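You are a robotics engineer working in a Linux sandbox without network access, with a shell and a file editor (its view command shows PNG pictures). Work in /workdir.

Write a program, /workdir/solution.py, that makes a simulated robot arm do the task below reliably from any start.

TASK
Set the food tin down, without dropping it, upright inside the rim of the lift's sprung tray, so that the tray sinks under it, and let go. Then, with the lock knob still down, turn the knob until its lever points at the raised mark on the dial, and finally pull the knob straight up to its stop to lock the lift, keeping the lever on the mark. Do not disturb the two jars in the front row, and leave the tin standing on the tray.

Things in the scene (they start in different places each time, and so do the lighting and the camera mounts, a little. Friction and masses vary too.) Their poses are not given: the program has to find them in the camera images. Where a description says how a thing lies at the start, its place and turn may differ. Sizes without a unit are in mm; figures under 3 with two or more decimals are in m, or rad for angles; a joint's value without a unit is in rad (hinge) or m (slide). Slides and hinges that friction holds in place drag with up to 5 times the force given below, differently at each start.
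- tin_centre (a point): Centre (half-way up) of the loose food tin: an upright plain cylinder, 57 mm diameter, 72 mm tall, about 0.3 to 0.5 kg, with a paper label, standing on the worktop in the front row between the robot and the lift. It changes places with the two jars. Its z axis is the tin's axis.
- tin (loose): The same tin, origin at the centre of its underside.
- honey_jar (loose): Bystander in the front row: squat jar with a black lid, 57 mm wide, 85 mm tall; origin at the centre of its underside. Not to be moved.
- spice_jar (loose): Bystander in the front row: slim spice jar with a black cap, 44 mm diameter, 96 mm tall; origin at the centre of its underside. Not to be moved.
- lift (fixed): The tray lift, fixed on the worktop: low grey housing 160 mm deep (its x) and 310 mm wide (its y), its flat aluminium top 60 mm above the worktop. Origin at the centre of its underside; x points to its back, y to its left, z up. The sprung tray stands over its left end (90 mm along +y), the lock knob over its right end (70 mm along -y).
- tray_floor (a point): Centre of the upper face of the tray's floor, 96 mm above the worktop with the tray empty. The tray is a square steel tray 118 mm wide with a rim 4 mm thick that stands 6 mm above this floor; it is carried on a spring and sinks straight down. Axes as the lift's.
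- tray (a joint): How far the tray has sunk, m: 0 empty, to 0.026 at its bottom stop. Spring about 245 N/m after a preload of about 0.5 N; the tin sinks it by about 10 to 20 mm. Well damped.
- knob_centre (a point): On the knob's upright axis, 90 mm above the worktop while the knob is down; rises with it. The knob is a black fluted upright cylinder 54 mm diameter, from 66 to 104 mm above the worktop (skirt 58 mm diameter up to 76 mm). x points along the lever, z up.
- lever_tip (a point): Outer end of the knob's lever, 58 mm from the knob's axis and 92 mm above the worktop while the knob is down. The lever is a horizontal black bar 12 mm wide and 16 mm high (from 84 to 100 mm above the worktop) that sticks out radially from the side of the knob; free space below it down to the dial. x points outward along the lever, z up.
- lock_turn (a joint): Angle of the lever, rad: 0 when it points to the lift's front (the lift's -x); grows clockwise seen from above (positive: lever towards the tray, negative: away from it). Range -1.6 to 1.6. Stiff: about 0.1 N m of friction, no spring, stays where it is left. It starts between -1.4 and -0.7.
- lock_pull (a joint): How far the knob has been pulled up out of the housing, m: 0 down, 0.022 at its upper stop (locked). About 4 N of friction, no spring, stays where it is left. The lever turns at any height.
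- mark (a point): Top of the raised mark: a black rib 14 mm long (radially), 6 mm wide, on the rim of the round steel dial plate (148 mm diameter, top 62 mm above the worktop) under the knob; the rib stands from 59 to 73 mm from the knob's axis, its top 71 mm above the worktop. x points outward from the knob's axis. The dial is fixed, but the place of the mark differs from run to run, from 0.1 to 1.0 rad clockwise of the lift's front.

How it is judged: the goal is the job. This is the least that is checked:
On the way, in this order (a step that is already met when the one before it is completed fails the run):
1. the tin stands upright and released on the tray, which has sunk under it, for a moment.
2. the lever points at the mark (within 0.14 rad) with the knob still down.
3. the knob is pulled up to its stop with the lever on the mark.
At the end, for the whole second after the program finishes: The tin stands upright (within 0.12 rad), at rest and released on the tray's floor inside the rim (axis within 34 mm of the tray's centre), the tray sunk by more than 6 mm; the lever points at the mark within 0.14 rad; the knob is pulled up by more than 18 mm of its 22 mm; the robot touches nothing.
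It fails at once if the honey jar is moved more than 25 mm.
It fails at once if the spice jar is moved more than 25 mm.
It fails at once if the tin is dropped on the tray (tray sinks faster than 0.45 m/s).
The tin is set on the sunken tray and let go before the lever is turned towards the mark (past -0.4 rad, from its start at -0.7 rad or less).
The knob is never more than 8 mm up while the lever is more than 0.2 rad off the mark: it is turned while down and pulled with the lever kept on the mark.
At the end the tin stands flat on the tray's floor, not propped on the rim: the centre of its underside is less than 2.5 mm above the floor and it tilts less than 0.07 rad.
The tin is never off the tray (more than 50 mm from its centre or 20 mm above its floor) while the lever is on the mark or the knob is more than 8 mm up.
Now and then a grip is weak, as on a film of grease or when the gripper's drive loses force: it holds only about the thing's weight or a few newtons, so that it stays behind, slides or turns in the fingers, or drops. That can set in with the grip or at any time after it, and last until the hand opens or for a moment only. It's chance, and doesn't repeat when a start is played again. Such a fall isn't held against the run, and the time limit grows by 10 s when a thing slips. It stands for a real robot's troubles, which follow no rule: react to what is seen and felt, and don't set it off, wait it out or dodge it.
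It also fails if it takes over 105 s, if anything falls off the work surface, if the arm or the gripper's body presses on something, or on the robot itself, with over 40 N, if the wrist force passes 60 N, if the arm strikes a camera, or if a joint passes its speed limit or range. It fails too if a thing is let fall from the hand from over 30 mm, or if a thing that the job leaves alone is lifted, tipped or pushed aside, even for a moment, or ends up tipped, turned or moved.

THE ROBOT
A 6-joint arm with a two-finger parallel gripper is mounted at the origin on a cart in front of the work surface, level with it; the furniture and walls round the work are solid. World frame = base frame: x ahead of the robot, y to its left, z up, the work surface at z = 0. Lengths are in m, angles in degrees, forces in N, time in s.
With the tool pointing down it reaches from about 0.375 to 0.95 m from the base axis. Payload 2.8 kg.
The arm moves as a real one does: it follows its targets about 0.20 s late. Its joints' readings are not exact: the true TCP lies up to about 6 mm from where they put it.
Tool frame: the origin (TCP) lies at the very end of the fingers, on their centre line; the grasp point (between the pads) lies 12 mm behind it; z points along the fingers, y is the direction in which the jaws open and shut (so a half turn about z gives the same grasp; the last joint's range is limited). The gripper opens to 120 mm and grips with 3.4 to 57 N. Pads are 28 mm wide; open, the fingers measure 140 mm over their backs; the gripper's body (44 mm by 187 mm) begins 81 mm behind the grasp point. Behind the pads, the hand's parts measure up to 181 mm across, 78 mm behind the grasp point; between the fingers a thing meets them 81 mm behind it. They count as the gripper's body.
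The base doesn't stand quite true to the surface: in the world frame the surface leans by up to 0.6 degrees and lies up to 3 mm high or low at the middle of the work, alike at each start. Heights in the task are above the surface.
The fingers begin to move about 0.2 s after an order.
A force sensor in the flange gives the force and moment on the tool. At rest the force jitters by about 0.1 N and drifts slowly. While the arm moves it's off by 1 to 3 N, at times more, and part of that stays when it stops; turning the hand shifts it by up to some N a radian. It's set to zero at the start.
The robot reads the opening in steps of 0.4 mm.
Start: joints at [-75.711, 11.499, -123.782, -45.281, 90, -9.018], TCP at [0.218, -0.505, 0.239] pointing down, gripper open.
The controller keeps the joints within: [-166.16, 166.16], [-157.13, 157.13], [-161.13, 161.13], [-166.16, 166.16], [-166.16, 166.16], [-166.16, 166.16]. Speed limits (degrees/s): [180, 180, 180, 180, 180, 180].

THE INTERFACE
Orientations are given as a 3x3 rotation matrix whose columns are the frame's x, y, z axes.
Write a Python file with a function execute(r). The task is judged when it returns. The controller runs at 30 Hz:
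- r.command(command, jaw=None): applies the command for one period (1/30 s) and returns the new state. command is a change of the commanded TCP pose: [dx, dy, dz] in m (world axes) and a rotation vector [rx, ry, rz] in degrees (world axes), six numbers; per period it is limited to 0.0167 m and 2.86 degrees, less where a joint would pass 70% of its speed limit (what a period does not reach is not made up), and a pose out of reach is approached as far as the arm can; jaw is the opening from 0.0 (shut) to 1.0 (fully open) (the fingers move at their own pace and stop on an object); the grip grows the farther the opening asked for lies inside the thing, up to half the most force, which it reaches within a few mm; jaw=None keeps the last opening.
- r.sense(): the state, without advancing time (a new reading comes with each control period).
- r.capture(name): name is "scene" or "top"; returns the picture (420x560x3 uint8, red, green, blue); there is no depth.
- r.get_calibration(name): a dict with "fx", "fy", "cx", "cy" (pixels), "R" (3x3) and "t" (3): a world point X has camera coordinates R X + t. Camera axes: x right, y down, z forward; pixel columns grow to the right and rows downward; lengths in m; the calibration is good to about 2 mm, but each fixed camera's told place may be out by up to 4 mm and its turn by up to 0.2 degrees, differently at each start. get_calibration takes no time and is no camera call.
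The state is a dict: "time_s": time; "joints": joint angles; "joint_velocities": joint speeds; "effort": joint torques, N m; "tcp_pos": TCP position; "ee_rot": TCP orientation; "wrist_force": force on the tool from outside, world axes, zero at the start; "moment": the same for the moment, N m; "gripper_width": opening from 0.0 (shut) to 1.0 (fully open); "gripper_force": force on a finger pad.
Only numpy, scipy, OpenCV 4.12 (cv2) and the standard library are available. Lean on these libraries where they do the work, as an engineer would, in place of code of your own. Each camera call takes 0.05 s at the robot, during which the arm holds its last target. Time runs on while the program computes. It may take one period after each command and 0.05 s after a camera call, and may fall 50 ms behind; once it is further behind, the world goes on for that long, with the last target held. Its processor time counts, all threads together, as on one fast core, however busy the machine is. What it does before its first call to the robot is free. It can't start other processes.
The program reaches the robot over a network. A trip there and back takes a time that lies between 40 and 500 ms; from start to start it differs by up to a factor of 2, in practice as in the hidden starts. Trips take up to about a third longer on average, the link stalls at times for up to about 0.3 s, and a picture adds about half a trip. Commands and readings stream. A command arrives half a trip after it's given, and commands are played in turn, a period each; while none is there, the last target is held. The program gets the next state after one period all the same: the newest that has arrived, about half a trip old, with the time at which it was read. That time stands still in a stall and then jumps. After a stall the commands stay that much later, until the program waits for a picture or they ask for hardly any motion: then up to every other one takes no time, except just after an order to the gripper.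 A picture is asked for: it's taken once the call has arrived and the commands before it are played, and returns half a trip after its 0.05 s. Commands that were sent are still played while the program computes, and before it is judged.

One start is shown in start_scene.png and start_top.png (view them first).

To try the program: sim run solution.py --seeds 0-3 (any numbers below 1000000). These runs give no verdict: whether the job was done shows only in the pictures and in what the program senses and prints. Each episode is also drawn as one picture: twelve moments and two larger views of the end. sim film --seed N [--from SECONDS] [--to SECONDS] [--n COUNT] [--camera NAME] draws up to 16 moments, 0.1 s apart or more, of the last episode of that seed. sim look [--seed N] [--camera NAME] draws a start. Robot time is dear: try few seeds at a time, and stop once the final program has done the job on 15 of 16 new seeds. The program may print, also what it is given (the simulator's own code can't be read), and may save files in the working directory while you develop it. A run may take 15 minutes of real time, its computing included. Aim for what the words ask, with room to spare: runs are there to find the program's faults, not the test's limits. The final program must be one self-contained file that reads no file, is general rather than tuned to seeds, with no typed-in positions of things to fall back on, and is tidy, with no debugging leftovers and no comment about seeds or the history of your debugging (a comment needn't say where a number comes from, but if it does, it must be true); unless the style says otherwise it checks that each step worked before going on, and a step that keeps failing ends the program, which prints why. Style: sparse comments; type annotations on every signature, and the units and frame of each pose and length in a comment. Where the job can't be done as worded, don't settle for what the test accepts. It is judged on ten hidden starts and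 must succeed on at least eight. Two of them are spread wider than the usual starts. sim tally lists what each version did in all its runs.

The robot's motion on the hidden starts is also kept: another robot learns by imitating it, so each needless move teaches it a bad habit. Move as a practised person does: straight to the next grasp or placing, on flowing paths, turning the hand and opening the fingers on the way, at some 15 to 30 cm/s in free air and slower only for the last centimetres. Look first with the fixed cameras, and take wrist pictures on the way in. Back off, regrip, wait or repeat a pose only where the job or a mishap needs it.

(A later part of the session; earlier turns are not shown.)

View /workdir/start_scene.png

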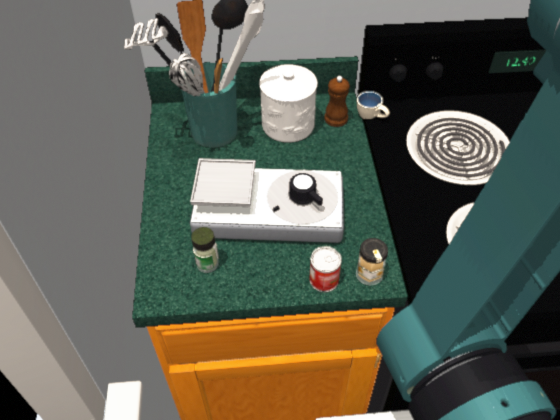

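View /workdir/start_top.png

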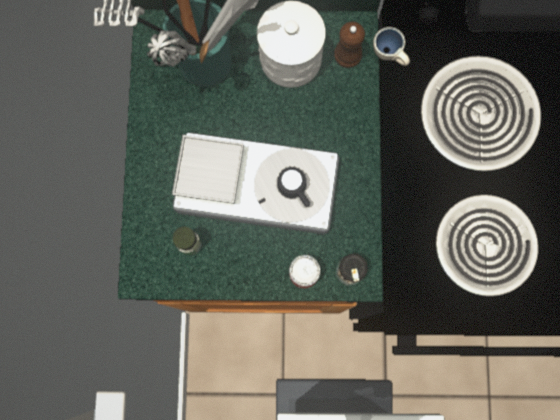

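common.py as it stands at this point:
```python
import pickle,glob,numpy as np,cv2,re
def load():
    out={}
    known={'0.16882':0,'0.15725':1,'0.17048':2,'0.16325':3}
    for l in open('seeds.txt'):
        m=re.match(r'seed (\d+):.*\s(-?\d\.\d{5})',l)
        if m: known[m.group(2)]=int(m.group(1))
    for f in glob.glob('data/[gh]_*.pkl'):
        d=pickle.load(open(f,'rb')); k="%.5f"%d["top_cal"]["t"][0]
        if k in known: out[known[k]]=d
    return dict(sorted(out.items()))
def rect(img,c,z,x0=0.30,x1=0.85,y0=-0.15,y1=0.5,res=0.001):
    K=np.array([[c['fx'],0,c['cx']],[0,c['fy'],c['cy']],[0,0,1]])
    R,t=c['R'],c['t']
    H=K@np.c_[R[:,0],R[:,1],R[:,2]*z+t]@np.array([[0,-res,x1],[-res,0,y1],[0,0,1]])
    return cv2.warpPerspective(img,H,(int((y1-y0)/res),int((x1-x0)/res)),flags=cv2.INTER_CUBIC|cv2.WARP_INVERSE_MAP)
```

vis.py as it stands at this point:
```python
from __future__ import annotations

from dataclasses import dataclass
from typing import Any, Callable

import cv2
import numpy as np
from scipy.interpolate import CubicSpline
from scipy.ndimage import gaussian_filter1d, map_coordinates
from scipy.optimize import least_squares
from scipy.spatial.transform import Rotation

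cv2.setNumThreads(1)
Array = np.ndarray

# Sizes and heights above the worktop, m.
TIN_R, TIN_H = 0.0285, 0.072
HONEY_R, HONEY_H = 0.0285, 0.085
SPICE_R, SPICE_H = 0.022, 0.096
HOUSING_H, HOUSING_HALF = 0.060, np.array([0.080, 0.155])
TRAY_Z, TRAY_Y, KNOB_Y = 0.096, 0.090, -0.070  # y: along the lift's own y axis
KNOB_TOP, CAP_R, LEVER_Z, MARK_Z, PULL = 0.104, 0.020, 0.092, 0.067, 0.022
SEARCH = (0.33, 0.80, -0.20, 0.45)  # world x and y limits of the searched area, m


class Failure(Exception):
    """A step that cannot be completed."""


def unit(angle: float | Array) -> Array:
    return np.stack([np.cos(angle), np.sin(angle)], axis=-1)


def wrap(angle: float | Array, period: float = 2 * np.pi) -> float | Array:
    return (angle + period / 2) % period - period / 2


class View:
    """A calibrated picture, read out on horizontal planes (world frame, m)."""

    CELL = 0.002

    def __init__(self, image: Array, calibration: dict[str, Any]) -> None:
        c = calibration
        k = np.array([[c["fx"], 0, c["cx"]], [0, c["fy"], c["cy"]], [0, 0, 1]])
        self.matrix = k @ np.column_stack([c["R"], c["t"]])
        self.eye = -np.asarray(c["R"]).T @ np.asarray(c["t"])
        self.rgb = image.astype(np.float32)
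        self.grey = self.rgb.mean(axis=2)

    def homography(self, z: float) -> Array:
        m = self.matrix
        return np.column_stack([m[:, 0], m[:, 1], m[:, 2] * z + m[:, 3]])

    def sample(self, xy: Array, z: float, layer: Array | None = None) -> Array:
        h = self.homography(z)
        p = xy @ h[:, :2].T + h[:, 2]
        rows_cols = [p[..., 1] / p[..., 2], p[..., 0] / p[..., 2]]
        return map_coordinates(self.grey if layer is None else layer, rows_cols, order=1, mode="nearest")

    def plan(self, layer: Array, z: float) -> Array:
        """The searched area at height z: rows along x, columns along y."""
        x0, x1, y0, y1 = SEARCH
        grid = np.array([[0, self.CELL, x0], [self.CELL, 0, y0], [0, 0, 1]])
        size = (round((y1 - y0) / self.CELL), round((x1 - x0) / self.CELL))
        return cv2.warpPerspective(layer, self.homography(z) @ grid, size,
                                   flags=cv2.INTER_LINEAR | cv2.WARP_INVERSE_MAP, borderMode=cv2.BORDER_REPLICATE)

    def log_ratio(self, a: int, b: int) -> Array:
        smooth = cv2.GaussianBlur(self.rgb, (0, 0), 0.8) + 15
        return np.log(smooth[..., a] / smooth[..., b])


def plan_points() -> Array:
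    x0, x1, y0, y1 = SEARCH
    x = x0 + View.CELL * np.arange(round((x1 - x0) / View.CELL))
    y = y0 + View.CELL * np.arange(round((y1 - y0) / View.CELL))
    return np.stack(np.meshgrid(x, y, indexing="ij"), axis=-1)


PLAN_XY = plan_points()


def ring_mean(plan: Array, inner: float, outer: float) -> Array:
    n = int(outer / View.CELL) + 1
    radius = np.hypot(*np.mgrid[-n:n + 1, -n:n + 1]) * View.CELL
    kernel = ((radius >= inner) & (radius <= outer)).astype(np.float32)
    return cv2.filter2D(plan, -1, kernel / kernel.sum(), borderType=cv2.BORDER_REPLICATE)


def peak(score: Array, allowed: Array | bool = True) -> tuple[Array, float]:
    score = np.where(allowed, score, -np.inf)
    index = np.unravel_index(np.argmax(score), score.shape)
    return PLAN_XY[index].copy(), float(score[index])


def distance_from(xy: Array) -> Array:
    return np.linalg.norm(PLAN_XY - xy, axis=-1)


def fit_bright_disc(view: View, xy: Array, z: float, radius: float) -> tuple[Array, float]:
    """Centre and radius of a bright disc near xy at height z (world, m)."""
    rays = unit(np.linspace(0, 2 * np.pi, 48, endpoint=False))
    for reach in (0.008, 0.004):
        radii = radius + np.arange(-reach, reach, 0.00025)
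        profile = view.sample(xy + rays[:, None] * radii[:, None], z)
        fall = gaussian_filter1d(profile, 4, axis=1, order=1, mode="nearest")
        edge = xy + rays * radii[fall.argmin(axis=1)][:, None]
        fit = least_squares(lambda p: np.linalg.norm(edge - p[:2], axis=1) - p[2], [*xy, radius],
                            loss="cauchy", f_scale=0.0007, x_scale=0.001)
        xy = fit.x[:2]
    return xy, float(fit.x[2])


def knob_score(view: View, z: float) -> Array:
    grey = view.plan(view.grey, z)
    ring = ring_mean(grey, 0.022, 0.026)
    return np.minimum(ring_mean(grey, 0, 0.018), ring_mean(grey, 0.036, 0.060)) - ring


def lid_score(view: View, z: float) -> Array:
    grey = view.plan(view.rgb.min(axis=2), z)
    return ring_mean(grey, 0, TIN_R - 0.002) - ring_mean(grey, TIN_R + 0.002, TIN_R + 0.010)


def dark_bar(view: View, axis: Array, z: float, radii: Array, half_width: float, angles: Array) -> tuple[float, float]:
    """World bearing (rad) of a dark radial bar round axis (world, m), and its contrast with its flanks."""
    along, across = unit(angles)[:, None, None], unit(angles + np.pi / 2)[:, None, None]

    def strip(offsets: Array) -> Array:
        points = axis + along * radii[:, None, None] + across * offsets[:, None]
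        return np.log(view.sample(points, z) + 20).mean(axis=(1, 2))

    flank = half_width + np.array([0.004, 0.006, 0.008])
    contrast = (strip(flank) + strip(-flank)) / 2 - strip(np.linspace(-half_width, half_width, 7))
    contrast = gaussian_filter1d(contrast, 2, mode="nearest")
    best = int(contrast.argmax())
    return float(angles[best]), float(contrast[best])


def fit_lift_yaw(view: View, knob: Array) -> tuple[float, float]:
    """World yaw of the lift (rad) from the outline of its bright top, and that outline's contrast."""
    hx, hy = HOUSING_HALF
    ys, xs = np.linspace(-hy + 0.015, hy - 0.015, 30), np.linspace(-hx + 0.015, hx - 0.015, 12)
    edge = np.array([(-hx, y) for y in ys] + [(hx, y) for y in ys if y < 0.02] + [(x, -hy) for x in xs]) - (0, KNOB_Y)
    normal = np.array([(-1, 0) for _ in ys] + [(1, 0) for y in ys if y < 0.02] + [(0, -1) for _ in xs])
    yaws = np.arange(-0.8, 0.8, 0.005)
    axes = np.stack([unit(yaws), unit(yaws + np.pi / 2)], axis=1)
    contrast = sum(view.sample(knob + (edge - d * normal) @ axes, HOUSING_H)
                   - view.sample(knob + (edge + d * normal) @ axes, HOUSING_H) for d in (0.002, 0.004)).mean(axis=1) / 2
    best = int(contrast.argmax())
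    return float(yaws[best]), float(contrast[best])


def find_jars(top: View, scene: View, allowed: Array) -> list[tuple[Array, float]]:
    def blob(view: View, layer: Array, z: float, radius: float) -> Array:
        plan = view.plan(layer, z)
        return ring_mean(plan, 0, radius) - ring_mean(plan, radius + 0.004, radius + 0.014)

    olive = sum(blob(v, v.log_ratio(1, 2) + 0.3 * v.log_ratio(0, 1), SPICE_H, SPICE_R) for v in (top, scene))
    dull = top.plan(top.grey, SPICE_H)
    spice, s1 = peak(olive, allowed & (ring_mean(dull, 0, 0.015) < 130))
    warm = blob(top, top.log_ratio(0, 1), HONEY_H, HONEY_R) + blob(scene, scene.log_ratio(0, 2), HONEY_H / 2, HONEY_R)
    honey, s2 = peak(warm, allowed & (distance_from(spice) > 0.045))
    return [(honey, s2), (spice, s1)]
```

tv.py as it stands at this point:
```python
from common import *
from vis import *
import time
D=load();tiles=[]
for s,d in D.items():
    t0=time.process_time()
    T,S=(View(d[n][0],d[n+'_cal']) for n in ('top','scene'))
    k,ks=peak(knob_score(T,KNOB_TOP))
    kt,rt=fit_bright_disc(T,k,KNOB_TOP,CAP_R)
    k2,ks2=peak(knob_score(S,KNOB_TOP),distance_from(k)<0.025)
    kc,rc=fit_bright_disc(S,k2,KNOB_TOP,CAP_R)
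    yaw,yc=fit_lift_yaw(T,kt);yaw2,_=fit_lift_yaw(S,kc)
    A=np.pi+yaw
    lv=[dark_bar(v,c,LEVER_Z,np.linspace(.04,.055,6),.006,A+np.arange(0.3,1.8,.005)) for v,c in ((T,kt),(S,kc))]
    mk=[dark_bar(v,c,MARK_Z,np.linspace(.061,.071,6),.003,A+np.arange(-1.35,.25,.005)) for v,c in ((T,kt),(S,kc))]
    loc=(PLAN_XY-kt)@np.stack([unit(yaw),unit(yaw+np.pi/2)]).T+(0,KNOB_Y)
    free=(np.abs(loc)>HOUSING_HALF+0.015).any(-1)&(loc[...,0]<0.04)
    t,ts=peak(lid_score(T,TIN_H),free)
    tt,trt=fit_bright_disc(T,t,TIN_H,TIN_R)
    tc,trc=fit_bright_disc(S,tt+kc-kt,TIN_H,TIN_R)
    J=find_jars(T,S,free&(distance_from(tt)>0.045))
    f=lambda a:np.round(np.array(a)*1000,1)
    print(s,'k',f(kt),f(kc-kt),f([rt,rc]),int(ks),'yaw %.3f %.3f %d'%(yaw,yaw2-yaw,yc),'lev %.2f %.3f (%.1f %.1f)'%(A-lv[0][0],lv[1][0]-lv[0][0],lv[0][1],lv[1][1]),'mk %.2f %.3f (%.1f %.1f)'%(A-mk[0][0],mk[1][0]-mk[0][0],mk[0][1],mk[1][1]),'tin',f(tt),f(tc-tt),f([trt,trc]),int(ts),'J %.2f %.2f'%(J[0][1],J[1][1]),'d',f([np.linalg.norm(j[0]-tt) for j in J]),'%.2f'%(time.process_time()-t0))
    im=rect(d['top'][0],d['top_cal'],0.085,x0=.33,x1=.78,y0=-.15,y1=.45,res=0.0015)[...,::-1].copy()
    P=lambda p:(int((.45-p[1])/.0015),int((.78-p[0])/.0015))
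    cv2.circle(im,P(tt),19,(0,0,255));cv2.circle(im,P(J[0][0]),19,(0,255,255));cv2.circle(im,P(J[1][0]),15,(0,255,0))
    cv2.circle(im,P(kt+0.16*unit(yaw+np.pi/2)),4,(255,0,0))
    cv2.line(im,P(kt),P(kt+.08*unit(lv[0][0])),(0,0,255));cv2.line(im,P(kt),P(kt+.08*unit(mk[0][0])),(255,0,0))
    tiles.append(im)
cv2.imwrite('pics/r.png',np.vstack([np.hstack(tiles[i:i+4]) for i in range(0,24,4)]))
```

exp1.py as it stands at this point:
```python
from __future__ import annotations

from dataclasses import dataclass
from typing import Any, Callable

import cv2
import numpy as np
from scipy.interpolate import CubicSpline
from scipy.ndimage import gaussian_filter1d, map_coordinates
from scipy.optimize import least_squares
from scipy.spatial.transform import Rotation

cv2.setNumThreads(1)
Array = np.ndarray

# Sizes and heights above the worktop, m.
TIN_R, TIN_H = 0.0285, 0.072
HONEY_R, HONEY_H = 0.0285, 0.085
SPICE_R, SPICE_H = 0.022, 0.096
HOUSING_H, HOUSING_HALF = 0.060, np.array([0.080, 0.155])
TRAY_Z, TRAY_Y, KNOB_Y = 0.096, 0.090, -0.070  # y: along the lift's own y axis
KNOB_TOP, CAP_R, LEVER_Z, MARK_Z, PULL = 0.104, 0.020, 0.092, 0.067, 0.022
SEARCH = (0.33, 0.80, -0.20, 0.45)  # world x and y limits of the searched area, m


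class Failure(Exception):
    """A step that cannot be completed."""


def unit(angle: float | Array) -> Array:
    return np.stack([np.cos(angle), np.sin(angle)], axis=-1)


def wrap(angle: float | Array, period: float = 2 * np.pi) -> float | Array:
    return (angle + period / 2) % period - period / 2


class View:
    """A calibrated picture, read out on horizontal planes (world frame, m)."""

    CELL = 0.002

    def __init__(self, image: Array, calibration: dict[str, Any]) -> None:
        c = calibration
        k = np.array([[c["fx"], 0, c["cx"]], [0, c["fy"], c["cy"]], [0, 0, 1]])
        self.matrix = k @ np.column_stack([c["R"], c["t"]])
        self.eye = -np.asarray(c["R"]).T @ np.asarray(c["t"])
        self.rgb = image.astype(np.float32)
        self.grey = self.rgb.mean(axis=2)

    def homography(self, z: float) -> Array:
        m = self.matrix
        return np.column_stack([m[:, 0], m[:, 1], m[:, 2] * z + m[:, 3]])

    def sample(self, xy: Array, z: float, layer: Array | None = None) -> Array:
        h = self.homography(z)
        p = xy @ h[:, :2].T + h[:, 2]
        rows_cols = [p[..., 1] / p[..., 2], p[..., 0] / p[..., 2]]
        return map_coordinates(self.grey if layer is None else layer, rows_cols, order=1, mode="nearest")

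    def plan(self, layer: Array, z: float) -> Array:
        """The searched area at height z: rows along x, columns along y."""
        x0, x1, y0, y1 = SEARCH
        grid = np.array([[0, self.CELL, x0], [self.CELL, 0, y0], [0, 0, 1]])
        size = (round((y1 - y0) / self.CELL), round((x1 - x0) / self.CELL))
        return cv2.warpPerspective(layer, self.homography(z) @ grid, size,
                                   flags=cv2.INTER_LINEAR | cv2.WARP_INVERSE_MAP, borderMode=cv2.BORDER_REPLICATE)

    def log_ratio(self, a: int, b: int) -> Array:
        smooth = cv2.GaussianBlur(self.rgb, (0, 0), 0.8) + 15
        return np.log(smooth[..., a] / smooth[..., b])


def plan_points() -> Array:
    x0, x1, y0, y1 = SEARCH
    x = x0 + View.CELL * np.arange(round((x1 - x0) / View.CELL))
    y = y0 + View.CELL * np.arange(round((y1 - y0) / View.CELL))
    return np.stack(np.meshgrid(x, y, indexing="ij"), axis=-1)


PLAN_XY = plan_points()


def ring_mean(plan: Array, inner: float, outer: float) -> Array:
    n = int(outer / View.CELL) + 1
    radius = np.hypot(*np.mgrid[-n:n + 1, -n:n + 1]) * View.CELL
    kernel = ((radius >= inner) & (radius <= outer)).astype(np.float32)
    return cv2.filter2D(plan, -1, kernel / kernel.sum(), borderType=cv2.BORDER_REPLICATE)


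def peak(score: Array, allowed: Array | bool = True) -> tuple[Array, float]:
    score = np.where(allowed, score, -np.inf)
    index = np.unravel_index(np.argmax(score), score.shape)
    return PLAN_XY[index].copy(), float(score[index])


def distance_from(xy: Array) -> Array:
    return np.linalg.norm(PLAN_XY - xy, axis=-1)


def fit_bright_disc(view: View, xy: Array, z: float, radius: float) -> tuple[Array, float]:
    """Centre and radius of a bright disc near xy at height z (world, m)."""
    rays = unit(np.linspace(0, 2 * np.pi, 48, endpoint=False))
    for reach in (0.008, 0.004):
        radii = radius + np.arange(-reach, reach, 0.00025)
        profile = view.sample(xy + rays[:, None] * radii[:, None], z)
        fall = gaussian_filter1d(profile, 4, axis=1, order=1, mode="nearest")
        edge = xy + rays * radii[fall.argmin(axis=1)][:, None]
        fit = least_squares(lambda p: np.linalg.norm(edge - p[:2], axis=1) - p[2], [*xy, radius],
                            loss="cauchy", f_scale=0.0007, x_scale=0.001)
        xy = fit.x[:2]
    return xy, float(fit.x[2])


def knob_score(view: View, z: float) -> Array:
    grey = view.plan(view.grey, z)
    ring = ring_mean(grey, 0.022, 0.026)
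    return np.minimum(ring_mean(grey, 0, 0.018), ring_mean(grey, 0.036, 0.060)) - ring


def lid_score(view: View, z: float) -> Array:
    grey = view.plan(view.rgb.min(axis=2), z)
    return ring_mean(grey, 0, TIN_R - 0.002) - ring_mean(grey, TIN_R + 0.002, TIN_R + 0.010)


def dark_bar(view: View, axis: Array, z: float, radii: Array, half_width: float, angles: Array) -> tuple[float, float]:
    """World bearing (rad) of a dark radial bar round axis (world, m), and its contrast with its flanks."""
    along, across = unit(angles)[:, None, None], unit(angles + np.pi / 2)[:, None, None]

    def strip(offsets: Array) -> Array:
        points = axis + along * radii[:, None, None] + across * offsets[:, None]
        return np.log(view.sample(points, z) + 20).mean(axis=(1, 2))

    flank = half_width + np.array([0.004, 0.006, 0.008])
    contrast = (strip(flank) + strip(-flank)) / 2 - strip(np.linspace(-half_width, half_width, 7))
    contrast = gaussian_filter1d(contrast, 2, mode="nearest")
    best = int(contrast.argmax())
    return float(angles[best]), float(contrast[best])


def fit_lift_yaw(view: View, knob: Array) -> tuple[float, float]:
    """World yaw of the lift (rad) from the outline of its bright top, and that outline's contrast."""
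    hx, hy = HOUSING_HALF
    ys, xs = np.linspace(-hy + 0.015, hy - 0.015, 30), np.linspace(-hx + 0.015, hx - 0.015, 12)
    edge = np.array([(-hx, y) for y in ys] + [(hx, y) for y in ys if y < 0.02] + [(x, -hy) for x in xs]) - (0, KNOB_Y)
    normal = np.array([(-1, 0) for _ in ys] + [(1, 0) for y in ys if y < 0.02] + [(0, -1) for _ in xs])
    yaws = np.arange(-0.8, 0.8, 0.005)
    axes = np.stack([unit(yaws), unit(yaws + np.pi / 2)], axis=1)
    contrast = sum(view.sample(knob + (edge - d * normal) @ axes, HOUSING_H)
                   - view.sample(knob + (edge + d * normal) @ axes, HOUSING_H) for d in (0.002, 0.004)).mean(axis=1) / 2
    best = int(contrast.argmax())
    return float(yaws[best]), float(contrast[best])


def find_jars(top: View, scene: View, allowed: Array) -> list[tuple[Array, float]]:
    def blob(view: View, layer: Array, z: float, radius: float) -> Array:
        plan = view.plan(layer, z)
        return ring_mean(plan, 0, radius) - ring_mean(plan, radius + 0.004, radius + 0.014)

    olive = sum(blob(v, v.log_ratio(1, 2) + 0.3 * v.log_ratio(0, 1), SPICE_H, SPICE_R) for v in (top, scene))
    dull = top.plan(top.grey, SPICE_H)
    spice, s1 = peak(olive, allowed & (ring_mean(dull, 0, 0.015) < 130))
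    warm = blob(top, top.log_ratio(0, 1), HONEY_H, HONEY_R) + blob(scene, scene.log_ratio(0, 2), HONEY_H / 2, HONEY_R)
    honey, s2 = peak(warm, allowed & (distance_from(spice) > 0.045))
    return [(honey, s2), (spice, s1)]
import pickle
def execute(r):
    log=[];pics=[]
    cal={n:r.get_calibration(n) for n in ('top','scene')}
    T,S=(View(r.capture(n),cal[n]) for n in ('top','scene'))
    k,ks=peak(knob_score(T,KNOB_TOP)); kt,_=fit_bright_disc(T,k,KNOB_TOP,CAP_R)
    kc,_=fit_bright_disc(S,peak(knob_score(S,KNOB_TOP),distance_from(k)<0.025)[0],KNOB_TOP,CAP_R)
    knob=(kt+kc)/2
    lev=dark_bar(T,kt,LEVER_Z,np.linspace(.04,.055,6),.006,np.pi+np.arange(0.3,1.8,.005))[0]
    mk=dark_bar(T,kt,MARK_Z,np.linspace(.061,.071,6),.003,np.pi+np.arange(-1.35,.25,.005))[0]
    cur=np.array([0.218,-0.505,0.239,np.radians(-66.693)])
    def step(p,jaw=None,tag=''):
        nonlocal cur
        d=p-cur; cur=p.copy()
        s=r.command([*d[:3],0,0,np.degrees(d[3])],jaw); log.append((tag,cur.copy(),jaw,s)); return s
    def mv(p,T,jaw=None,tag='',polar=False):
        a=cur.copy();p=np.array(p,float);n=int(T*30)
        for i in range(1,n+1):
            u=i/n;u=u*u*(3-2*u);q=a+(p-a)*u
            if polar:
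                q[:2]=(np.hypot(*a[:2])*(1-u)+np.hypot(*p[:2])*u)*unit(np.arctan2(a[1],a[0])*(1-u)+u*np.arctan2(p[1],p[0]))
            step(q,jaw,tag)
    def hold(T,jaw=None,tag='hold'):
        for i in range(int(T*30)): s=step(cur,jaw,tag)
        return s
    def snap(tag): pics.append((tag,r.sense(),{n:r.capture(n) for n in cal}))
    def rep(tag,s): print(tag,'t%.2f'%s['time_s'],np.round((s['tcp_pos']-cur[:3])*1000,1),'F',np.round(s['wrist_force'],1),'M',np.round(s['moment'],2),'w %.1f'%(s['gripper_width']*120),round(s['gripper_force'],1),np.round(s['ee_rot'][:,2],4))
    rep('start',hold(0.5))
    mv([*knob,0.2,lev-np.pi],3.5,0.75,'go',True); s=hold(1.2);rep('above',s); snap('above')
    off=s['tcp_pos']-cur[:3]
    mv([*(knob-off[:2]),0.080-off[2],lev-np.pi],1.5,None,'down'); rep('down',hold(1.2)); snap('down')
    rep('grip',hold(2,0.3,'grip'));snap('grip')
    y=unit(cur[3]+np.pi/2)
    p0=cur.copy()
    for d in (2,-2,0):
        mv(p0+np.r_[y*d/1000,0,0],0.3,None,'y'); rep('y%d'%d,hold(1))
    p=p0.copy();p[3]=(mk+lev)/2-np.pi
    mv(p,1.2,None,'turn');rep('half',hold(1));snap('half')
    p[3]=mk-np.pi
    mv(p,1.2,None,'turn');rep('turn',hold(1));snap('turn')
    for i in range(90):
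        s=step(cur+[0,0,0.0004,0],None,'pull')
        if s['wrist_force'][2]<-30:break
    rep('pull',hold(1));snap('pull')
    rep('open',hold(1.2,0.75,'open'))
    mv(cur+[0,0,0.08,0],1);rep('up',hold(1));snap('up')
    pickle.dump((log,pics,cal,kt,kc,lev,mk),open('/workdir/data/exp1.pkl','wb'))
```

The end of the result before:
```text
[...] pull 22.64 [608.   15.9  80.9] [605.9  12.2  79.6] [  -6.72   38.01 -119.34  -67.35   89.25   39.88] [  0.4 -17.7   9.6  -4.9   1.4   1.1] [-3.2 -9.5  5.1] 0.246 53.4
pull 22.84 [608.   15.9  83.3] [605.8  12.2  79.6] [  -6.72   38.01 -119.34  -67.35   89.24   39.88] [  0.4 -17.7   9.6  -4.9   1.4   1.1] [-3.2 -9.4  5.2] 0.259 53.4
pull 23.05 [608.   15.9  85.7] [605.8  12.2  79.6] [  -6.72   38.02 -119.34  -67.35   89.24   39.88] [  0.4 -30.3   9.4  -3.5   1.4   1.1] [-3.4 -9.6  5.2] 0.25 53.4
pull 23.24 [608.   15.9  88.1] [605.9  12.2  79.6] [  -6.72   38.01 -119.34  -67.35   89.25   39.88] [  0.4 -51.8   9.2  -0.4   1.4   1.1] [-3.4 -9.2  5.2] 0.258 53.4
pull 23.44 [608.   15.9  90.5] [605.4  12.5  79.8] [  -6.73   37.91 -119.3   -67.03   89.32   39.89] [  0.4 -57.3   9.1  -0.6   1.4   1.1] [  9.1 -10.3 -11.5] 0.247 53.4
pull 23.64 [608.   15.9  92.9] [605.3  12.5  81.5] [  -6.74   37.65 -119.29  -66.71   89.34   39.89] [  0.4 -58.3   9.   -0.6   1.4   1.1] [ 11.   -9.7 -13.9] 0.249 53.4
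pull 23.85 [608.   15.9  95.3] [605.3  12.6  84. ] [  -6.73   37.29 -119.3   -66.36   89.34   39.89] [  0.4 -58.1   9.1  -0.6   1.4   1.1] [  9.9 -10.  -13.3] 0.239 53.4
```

```bash
cd /workdir; python3 - <<'E'
s=open('vis.py').read()
a=s.index('def dark_bar'); 
s=s[:a]+'''def dark_bar(view: View, axis: Array, z: float, bar: Bar, bearings: Array, pull: float = 0.0) -> tuple[float, float]:
    """World bearing (rad) of a black radial bar at height z round the knob's axis (world, m), and a 0-1 score."""
    along, across = unit(bearings)[:, None, None], unit(bearings + np.pi / 2)[:, None, None]
    lean = (axis - view.eye[:2]) / (view.eye[2] - z)  # sideways shift on the plane per metre of height
    half = (bar.width + bar.height * np.abs(across @ lean))[..., None] / 2
    spine = axis + along * np.linspace(bar.inner, bar.outer, 8)[:, None, None]
    offsets = [half * np.linspace(-1, 1, 9)[:, None]] + [s * (half + np.array([[0.002], [0.004]])) for s in (-1, 1)]
    strips = [spine + across * offset for offset in offsets]
    greys = [view.sample(points, z) for points in strips]
    black, white = np.percentile(greys[0], (0.5, 99))
    means = []
    for points, grey in zip(strips, greys):
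        height = np.clip((points - axis) @ lean / (lean @ lean), SKIRT_Z + pull - z, KNOB_TOP + pull - z)
        clear = np.linalg.norm(points - axis - height[..., None] * lean, axis=-1) > SKIRT_R + 0.002
        light = np.clip((grey - black) / max(0.45 * (white - black), 40), 0, 1)
        means.append((light * clear).sum(axis=(1, 2)) / np.maximum(clear.sum(axis=(1, 2)), 1))
    inside, right, left = means
    best = int(gaussian_filter1d((left + right) / 2 - inside, 3, mode="nearest").argmax())
    return float(bearings[best]), float(min(left[best], right[best]) - inside[best])


def fit_lift_yaw(view: View, knob: Array) -> tuple[float, float]:
    """World yaw of the lift (rad) from the outline of its bright top, and that outline's contrast."""
    hx, hy = HOUSING_HALF - 0.004
    ys, xs = np.linspace(-hy + 0.015, hy - 0.015, 30), np.linspace(-hx + 0.015, hx - 0.015, 12)
    edge = np.array([(-hx, y) for y in ys] + [(hx, y) for y in ys if y < 0.02] + [(x, -hy) for x in xs]) - (0, KNOB_Y)
    normal = np.array([(-1, 0) for _ in ys] + [(1, 0) for y in ys if y < 0.02] + [(0, -1) for _ in xs])
    yaws = np.arange(-0.8, 0.8, 0.005)
    axes = np.stack([unit(yaws), unit(yaws + np.pi / 2)], axis=1)
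    inside, outside = (view.sample(knob + (edge + d * normal) @ axes, HOUSING_H) for d in (-0.003, 0.003))
    contrast = (inside - outside).mean(axis=1)
    return float(yaws[contrast.argmax()]), float(contrast.max())


def find_jars(top: View, scene: View, allowed: Array) -> list[tuple[Array, float]]:
    def blob(view: View, a: int, b: int, z: float, radius: float) -> Array:
        plan = view.plan(view.log_ratio(a, b), z)
        return ring_mean(plan, 0, radius) - ring_mean(plan, radius + 0.004, radius + 0.014)

    def agreed(first: Array, second: Array) -> Array:
        second = cv2.dilate(second, np.ones((9, 9)))
        return np.sqrt(np.maximum(first, 0) * np.maximum(second, 0))

    allowed = allowed & (ring_mean(top.plan(top.rgb[..., 0].copy(), HONEY_H), 0, 0.02) < 150)
    spice, s1 = peak(agreed(*(blob(v, 1, 2, SPICE_H, SPICE_R) for v in (top, scene))), allowed)
    honey, s2 = peak(agreed(blob(top, 0, 1, HONEY_H - 0.02, HONEY_R), blob(scene, 0, 2, HONEY_H / 2, HONEY_R)),
                     allowed & (distance_from(spice) > 0.045))
    return [(honey, s2), (spice, s1)]
'''
s=s.replace('''class Failure''','''@dataclass(frozen=True)
class Bar:
    """The stretch of a radial bar that is looked at, m from the knob's axis, and its section, m."""

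    inner: float
    outer: float
    width: float
    height: float


LEVER, MARK = Bar(0.038, 0.056, 0.012, 0.016), Bar(0.061, 0.071, 0.006, 0.009)
SKIRT_Z, SKIRT_R = 0.066, 0.029


class Failure''')
open('vis.py','w').write(s)
s=open('tv.py').read()
s=s.replace("np.linspace(.04,.055,6),.006","LEVER").replace("np.linspace(.061,.071,6),.003","MARK")
s=s.replace("print(s,'k',f(kt),f(kc-kt),f([rt,rc]),int(ks),","print(s,").replace("'tin',f(tt),f(tc-tt),f([trt,trc]),int(ts),","")
open('tv.py','w').write(s)
E
python3 tv.py
python3 -c "
from common import *
D=load();d=D[3]
cv2.imwrite('pics/p.png',np.hstack([cv2.resize(d[n][0][0:160,80:400,::-1],None,fx=2.5,fy=2.5,interpolation=cv2.INTER_CUBIC) for n in ('top','scene')]))
from vis import *
log,pics,cal,kt,kc,lev,mk=pickle.load(open('data/exp1.pkl','rb'))
print(lev,mk)
for tag,s,im in pics:
  pull=0.022*(tag in('pull','up'))
  print(tag,[np.round(dark_bar(View(im[n],cal[n]),k,LEVER_Z+pull,LEVER,mk+np.arange(-.5,.5,.005),pull),3) for n,k in (('top',kt),('scene',kc))])
"
```

View /workdir/pics/r.png

View /workdir/pics/p.png

```text
0 yaw 0.195 0.000 131 lev -0.75 -0.040 (0.6 0.6) mk 0.65 0.005 (0.5 0.5) J 0.28 0.13 d [301.8 221.7] 0.13
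1 yaw 0.180 0.010 117 lev -1.04 -0.015 (0.5 0.5) mk 0.63 0.015 (0.5 0.4) J 0.37 0.16 d [244.2  90.6] 0.13
2 yaw -0.160 0.000 126 lev -1.06 -0.090 (0.6 0.5) mk 0.94 0.010 (0.5 0.5) J 0.31 0.17 d [298.3 150.3] 0.12
3 yaw 0.040 0.005 130 lev -0.67 0.000 (0.5 0.5) mk 0.86 0.030 (0.5 0.4) J 0.36 0.23 d [205.2 118.8] 0.13
4 yaw -0.165 0.005 119 lev -0.88 -0.015 (0.5 0.6) mk 0.84 0.030 (0.4 0.5) J 0.34 0.16 d [ 94.2 208.6] 0.13
5 yaw -0.085 0.010 127 lev -1.17 0.005 (0.5 0.5) mk 0.95 0.030 (0.4 0.4) J 0.42 0.18 d [131.8 151.4] 0.13
6 yaw -0.045 0.010 115 lev -1.29 0.070 (0.5 0.5) mk 0.69 0.010 (0.5 0.5) J 0.32 0.13 d [143.2  94.2] 0.13
7 yaw 0.045 -0.005 130 lev -1.18 0.055 (0.5 0.3) mk 0.86 0.015 (0.4 0.4) J 0.32 0.23 d [108.7 248.2] 0.13
8 yaw -0.040 0.010 135 lev -1.02 -0.010 (0.5 0.5) mk 0.80 0.015 (0.4 0.5) J 0.40 0.15 d [297.1 127.2] 0.13
9 yaw 0.110 0.005 141 lev -0.83 -0.050 (0.4 0.5) mk 0.17 -0.010 (0.4 0.4) J 0.31 0.18 d [355.9 268.3] 0.12
10 yaw -0.140 0.010 129 lev -0.76 -0.030 (0.5 0.6) mk 0.25 0.010 (0.5 0.5) J 0.32 0.14 d [ 96.5 207.4] 0.12
11 yaw 0.150 0.005 129 lev -1.14 0.085 (0.5 0.5) mk 0.91 0.005 (0.5 0.4) J 0.35 0.17 d [307.8 162. ] 0.13
12 yaw 0.150 0.005 127 lev -0.95 0.005 (0.4 0.5) mk 0.41 0.005 (0.4 0.5) J 0.37 0.13 d [165.8 101.8] 0.13
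13 yaw -0.185 -0.010 122 lev -0.87 0.025 (0.6 0.5) mk 0.92 -0.010 (0.4 0.4) J 0.32 0.21 d [186.3 150.7] 0.13
14 yaw 0.155 0.000 116 lev -0.72 -0.010 (0.5 0.6) mk 0.37 0.000 (0.5 0.6) J 0.33 0.14 d [136.  160.6] 0.13
15 yaw -0.180 0.000 111 lev -0.73 -0.055 (0.6 0.5) mk 0.68 0.025 (0.4 0.4) J 0.34 0.17 d [119.3 118.9] 0.13
16 yaw -0.060 0.000 131 lev -1.14 0.025 (0.5 0.5) mk 0.23 0.000 (0.5 0.5) J 0.33 0.18 d [177.1 107. ] 0.13
17 yaw -0.055 0.005 128 lev -0.94 0.020 (0.5 0.5) mk 0.44 0.005 (0.5 0.4) J 0.35 0.17 d [120.3 206.8] 0.13
18 yaw -0.165 0.000 119 lev -0.92 -0.050 (0.5 0.6) mk 0.47 0.010 (0.4 0.4) J 0.34 0.14 d [185.4 102.2] 0.14
19 yaw -0.170 0.005 127 lev -1.30 0.010 (0.5 0.5) mk 0.52 0.020 (0.4 0.4) J 0.29 0.24 d [113.  229.5] 0.13
20 yaw -0.045 0.000 102 lev -1.15 0.010 (0.5 0.5) mk 0.68 0.015 (0.5 0.4) J 0.32 0.15 d [310.2 142.4] 0.13
21 yaw 0.125 0.005 116 lev -0.71 -0.040 (0.5 0.5) mk 0.88 0.020 (0.5 0.4) J 0.32 0.18 d [157.2 346.7] 0.13
22 yaw -0.115 -0.005 123 lev -1.21 0.005 (0.5 0.5) mk 0.86 0.015 (0.4 0.5) J 0.31 0.20 d [131.1 146.5] 0.13
23 yaw -0.095 0.000 135 lev -0.83 0.005 (0.6 0.5) mk 0.15 0.000 (0.5 0.6) J 0.29 0.21 d [ 90.2 237.9] 0.13
3.8565926535897934 2.3265926535897816
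above [array([ 1.937, -0.084]), array([ 2.282, -0.007])]
down [array([2.397, 0.366]), array([ 2.377, -0.062])]
grip [array([2.397, 0.265]), array([2.147, 0.047])]
half [array([2.822, 0.11 ]), array([1.987, 0.036])]
turn [array([2.412, 0.254]), array([2.472, 0.531])]
pull [array([2.432, 0.249]), array([2.472, 0.551])]
up [array([2.437, 0.394]), array([2.487, 0.557])]
```

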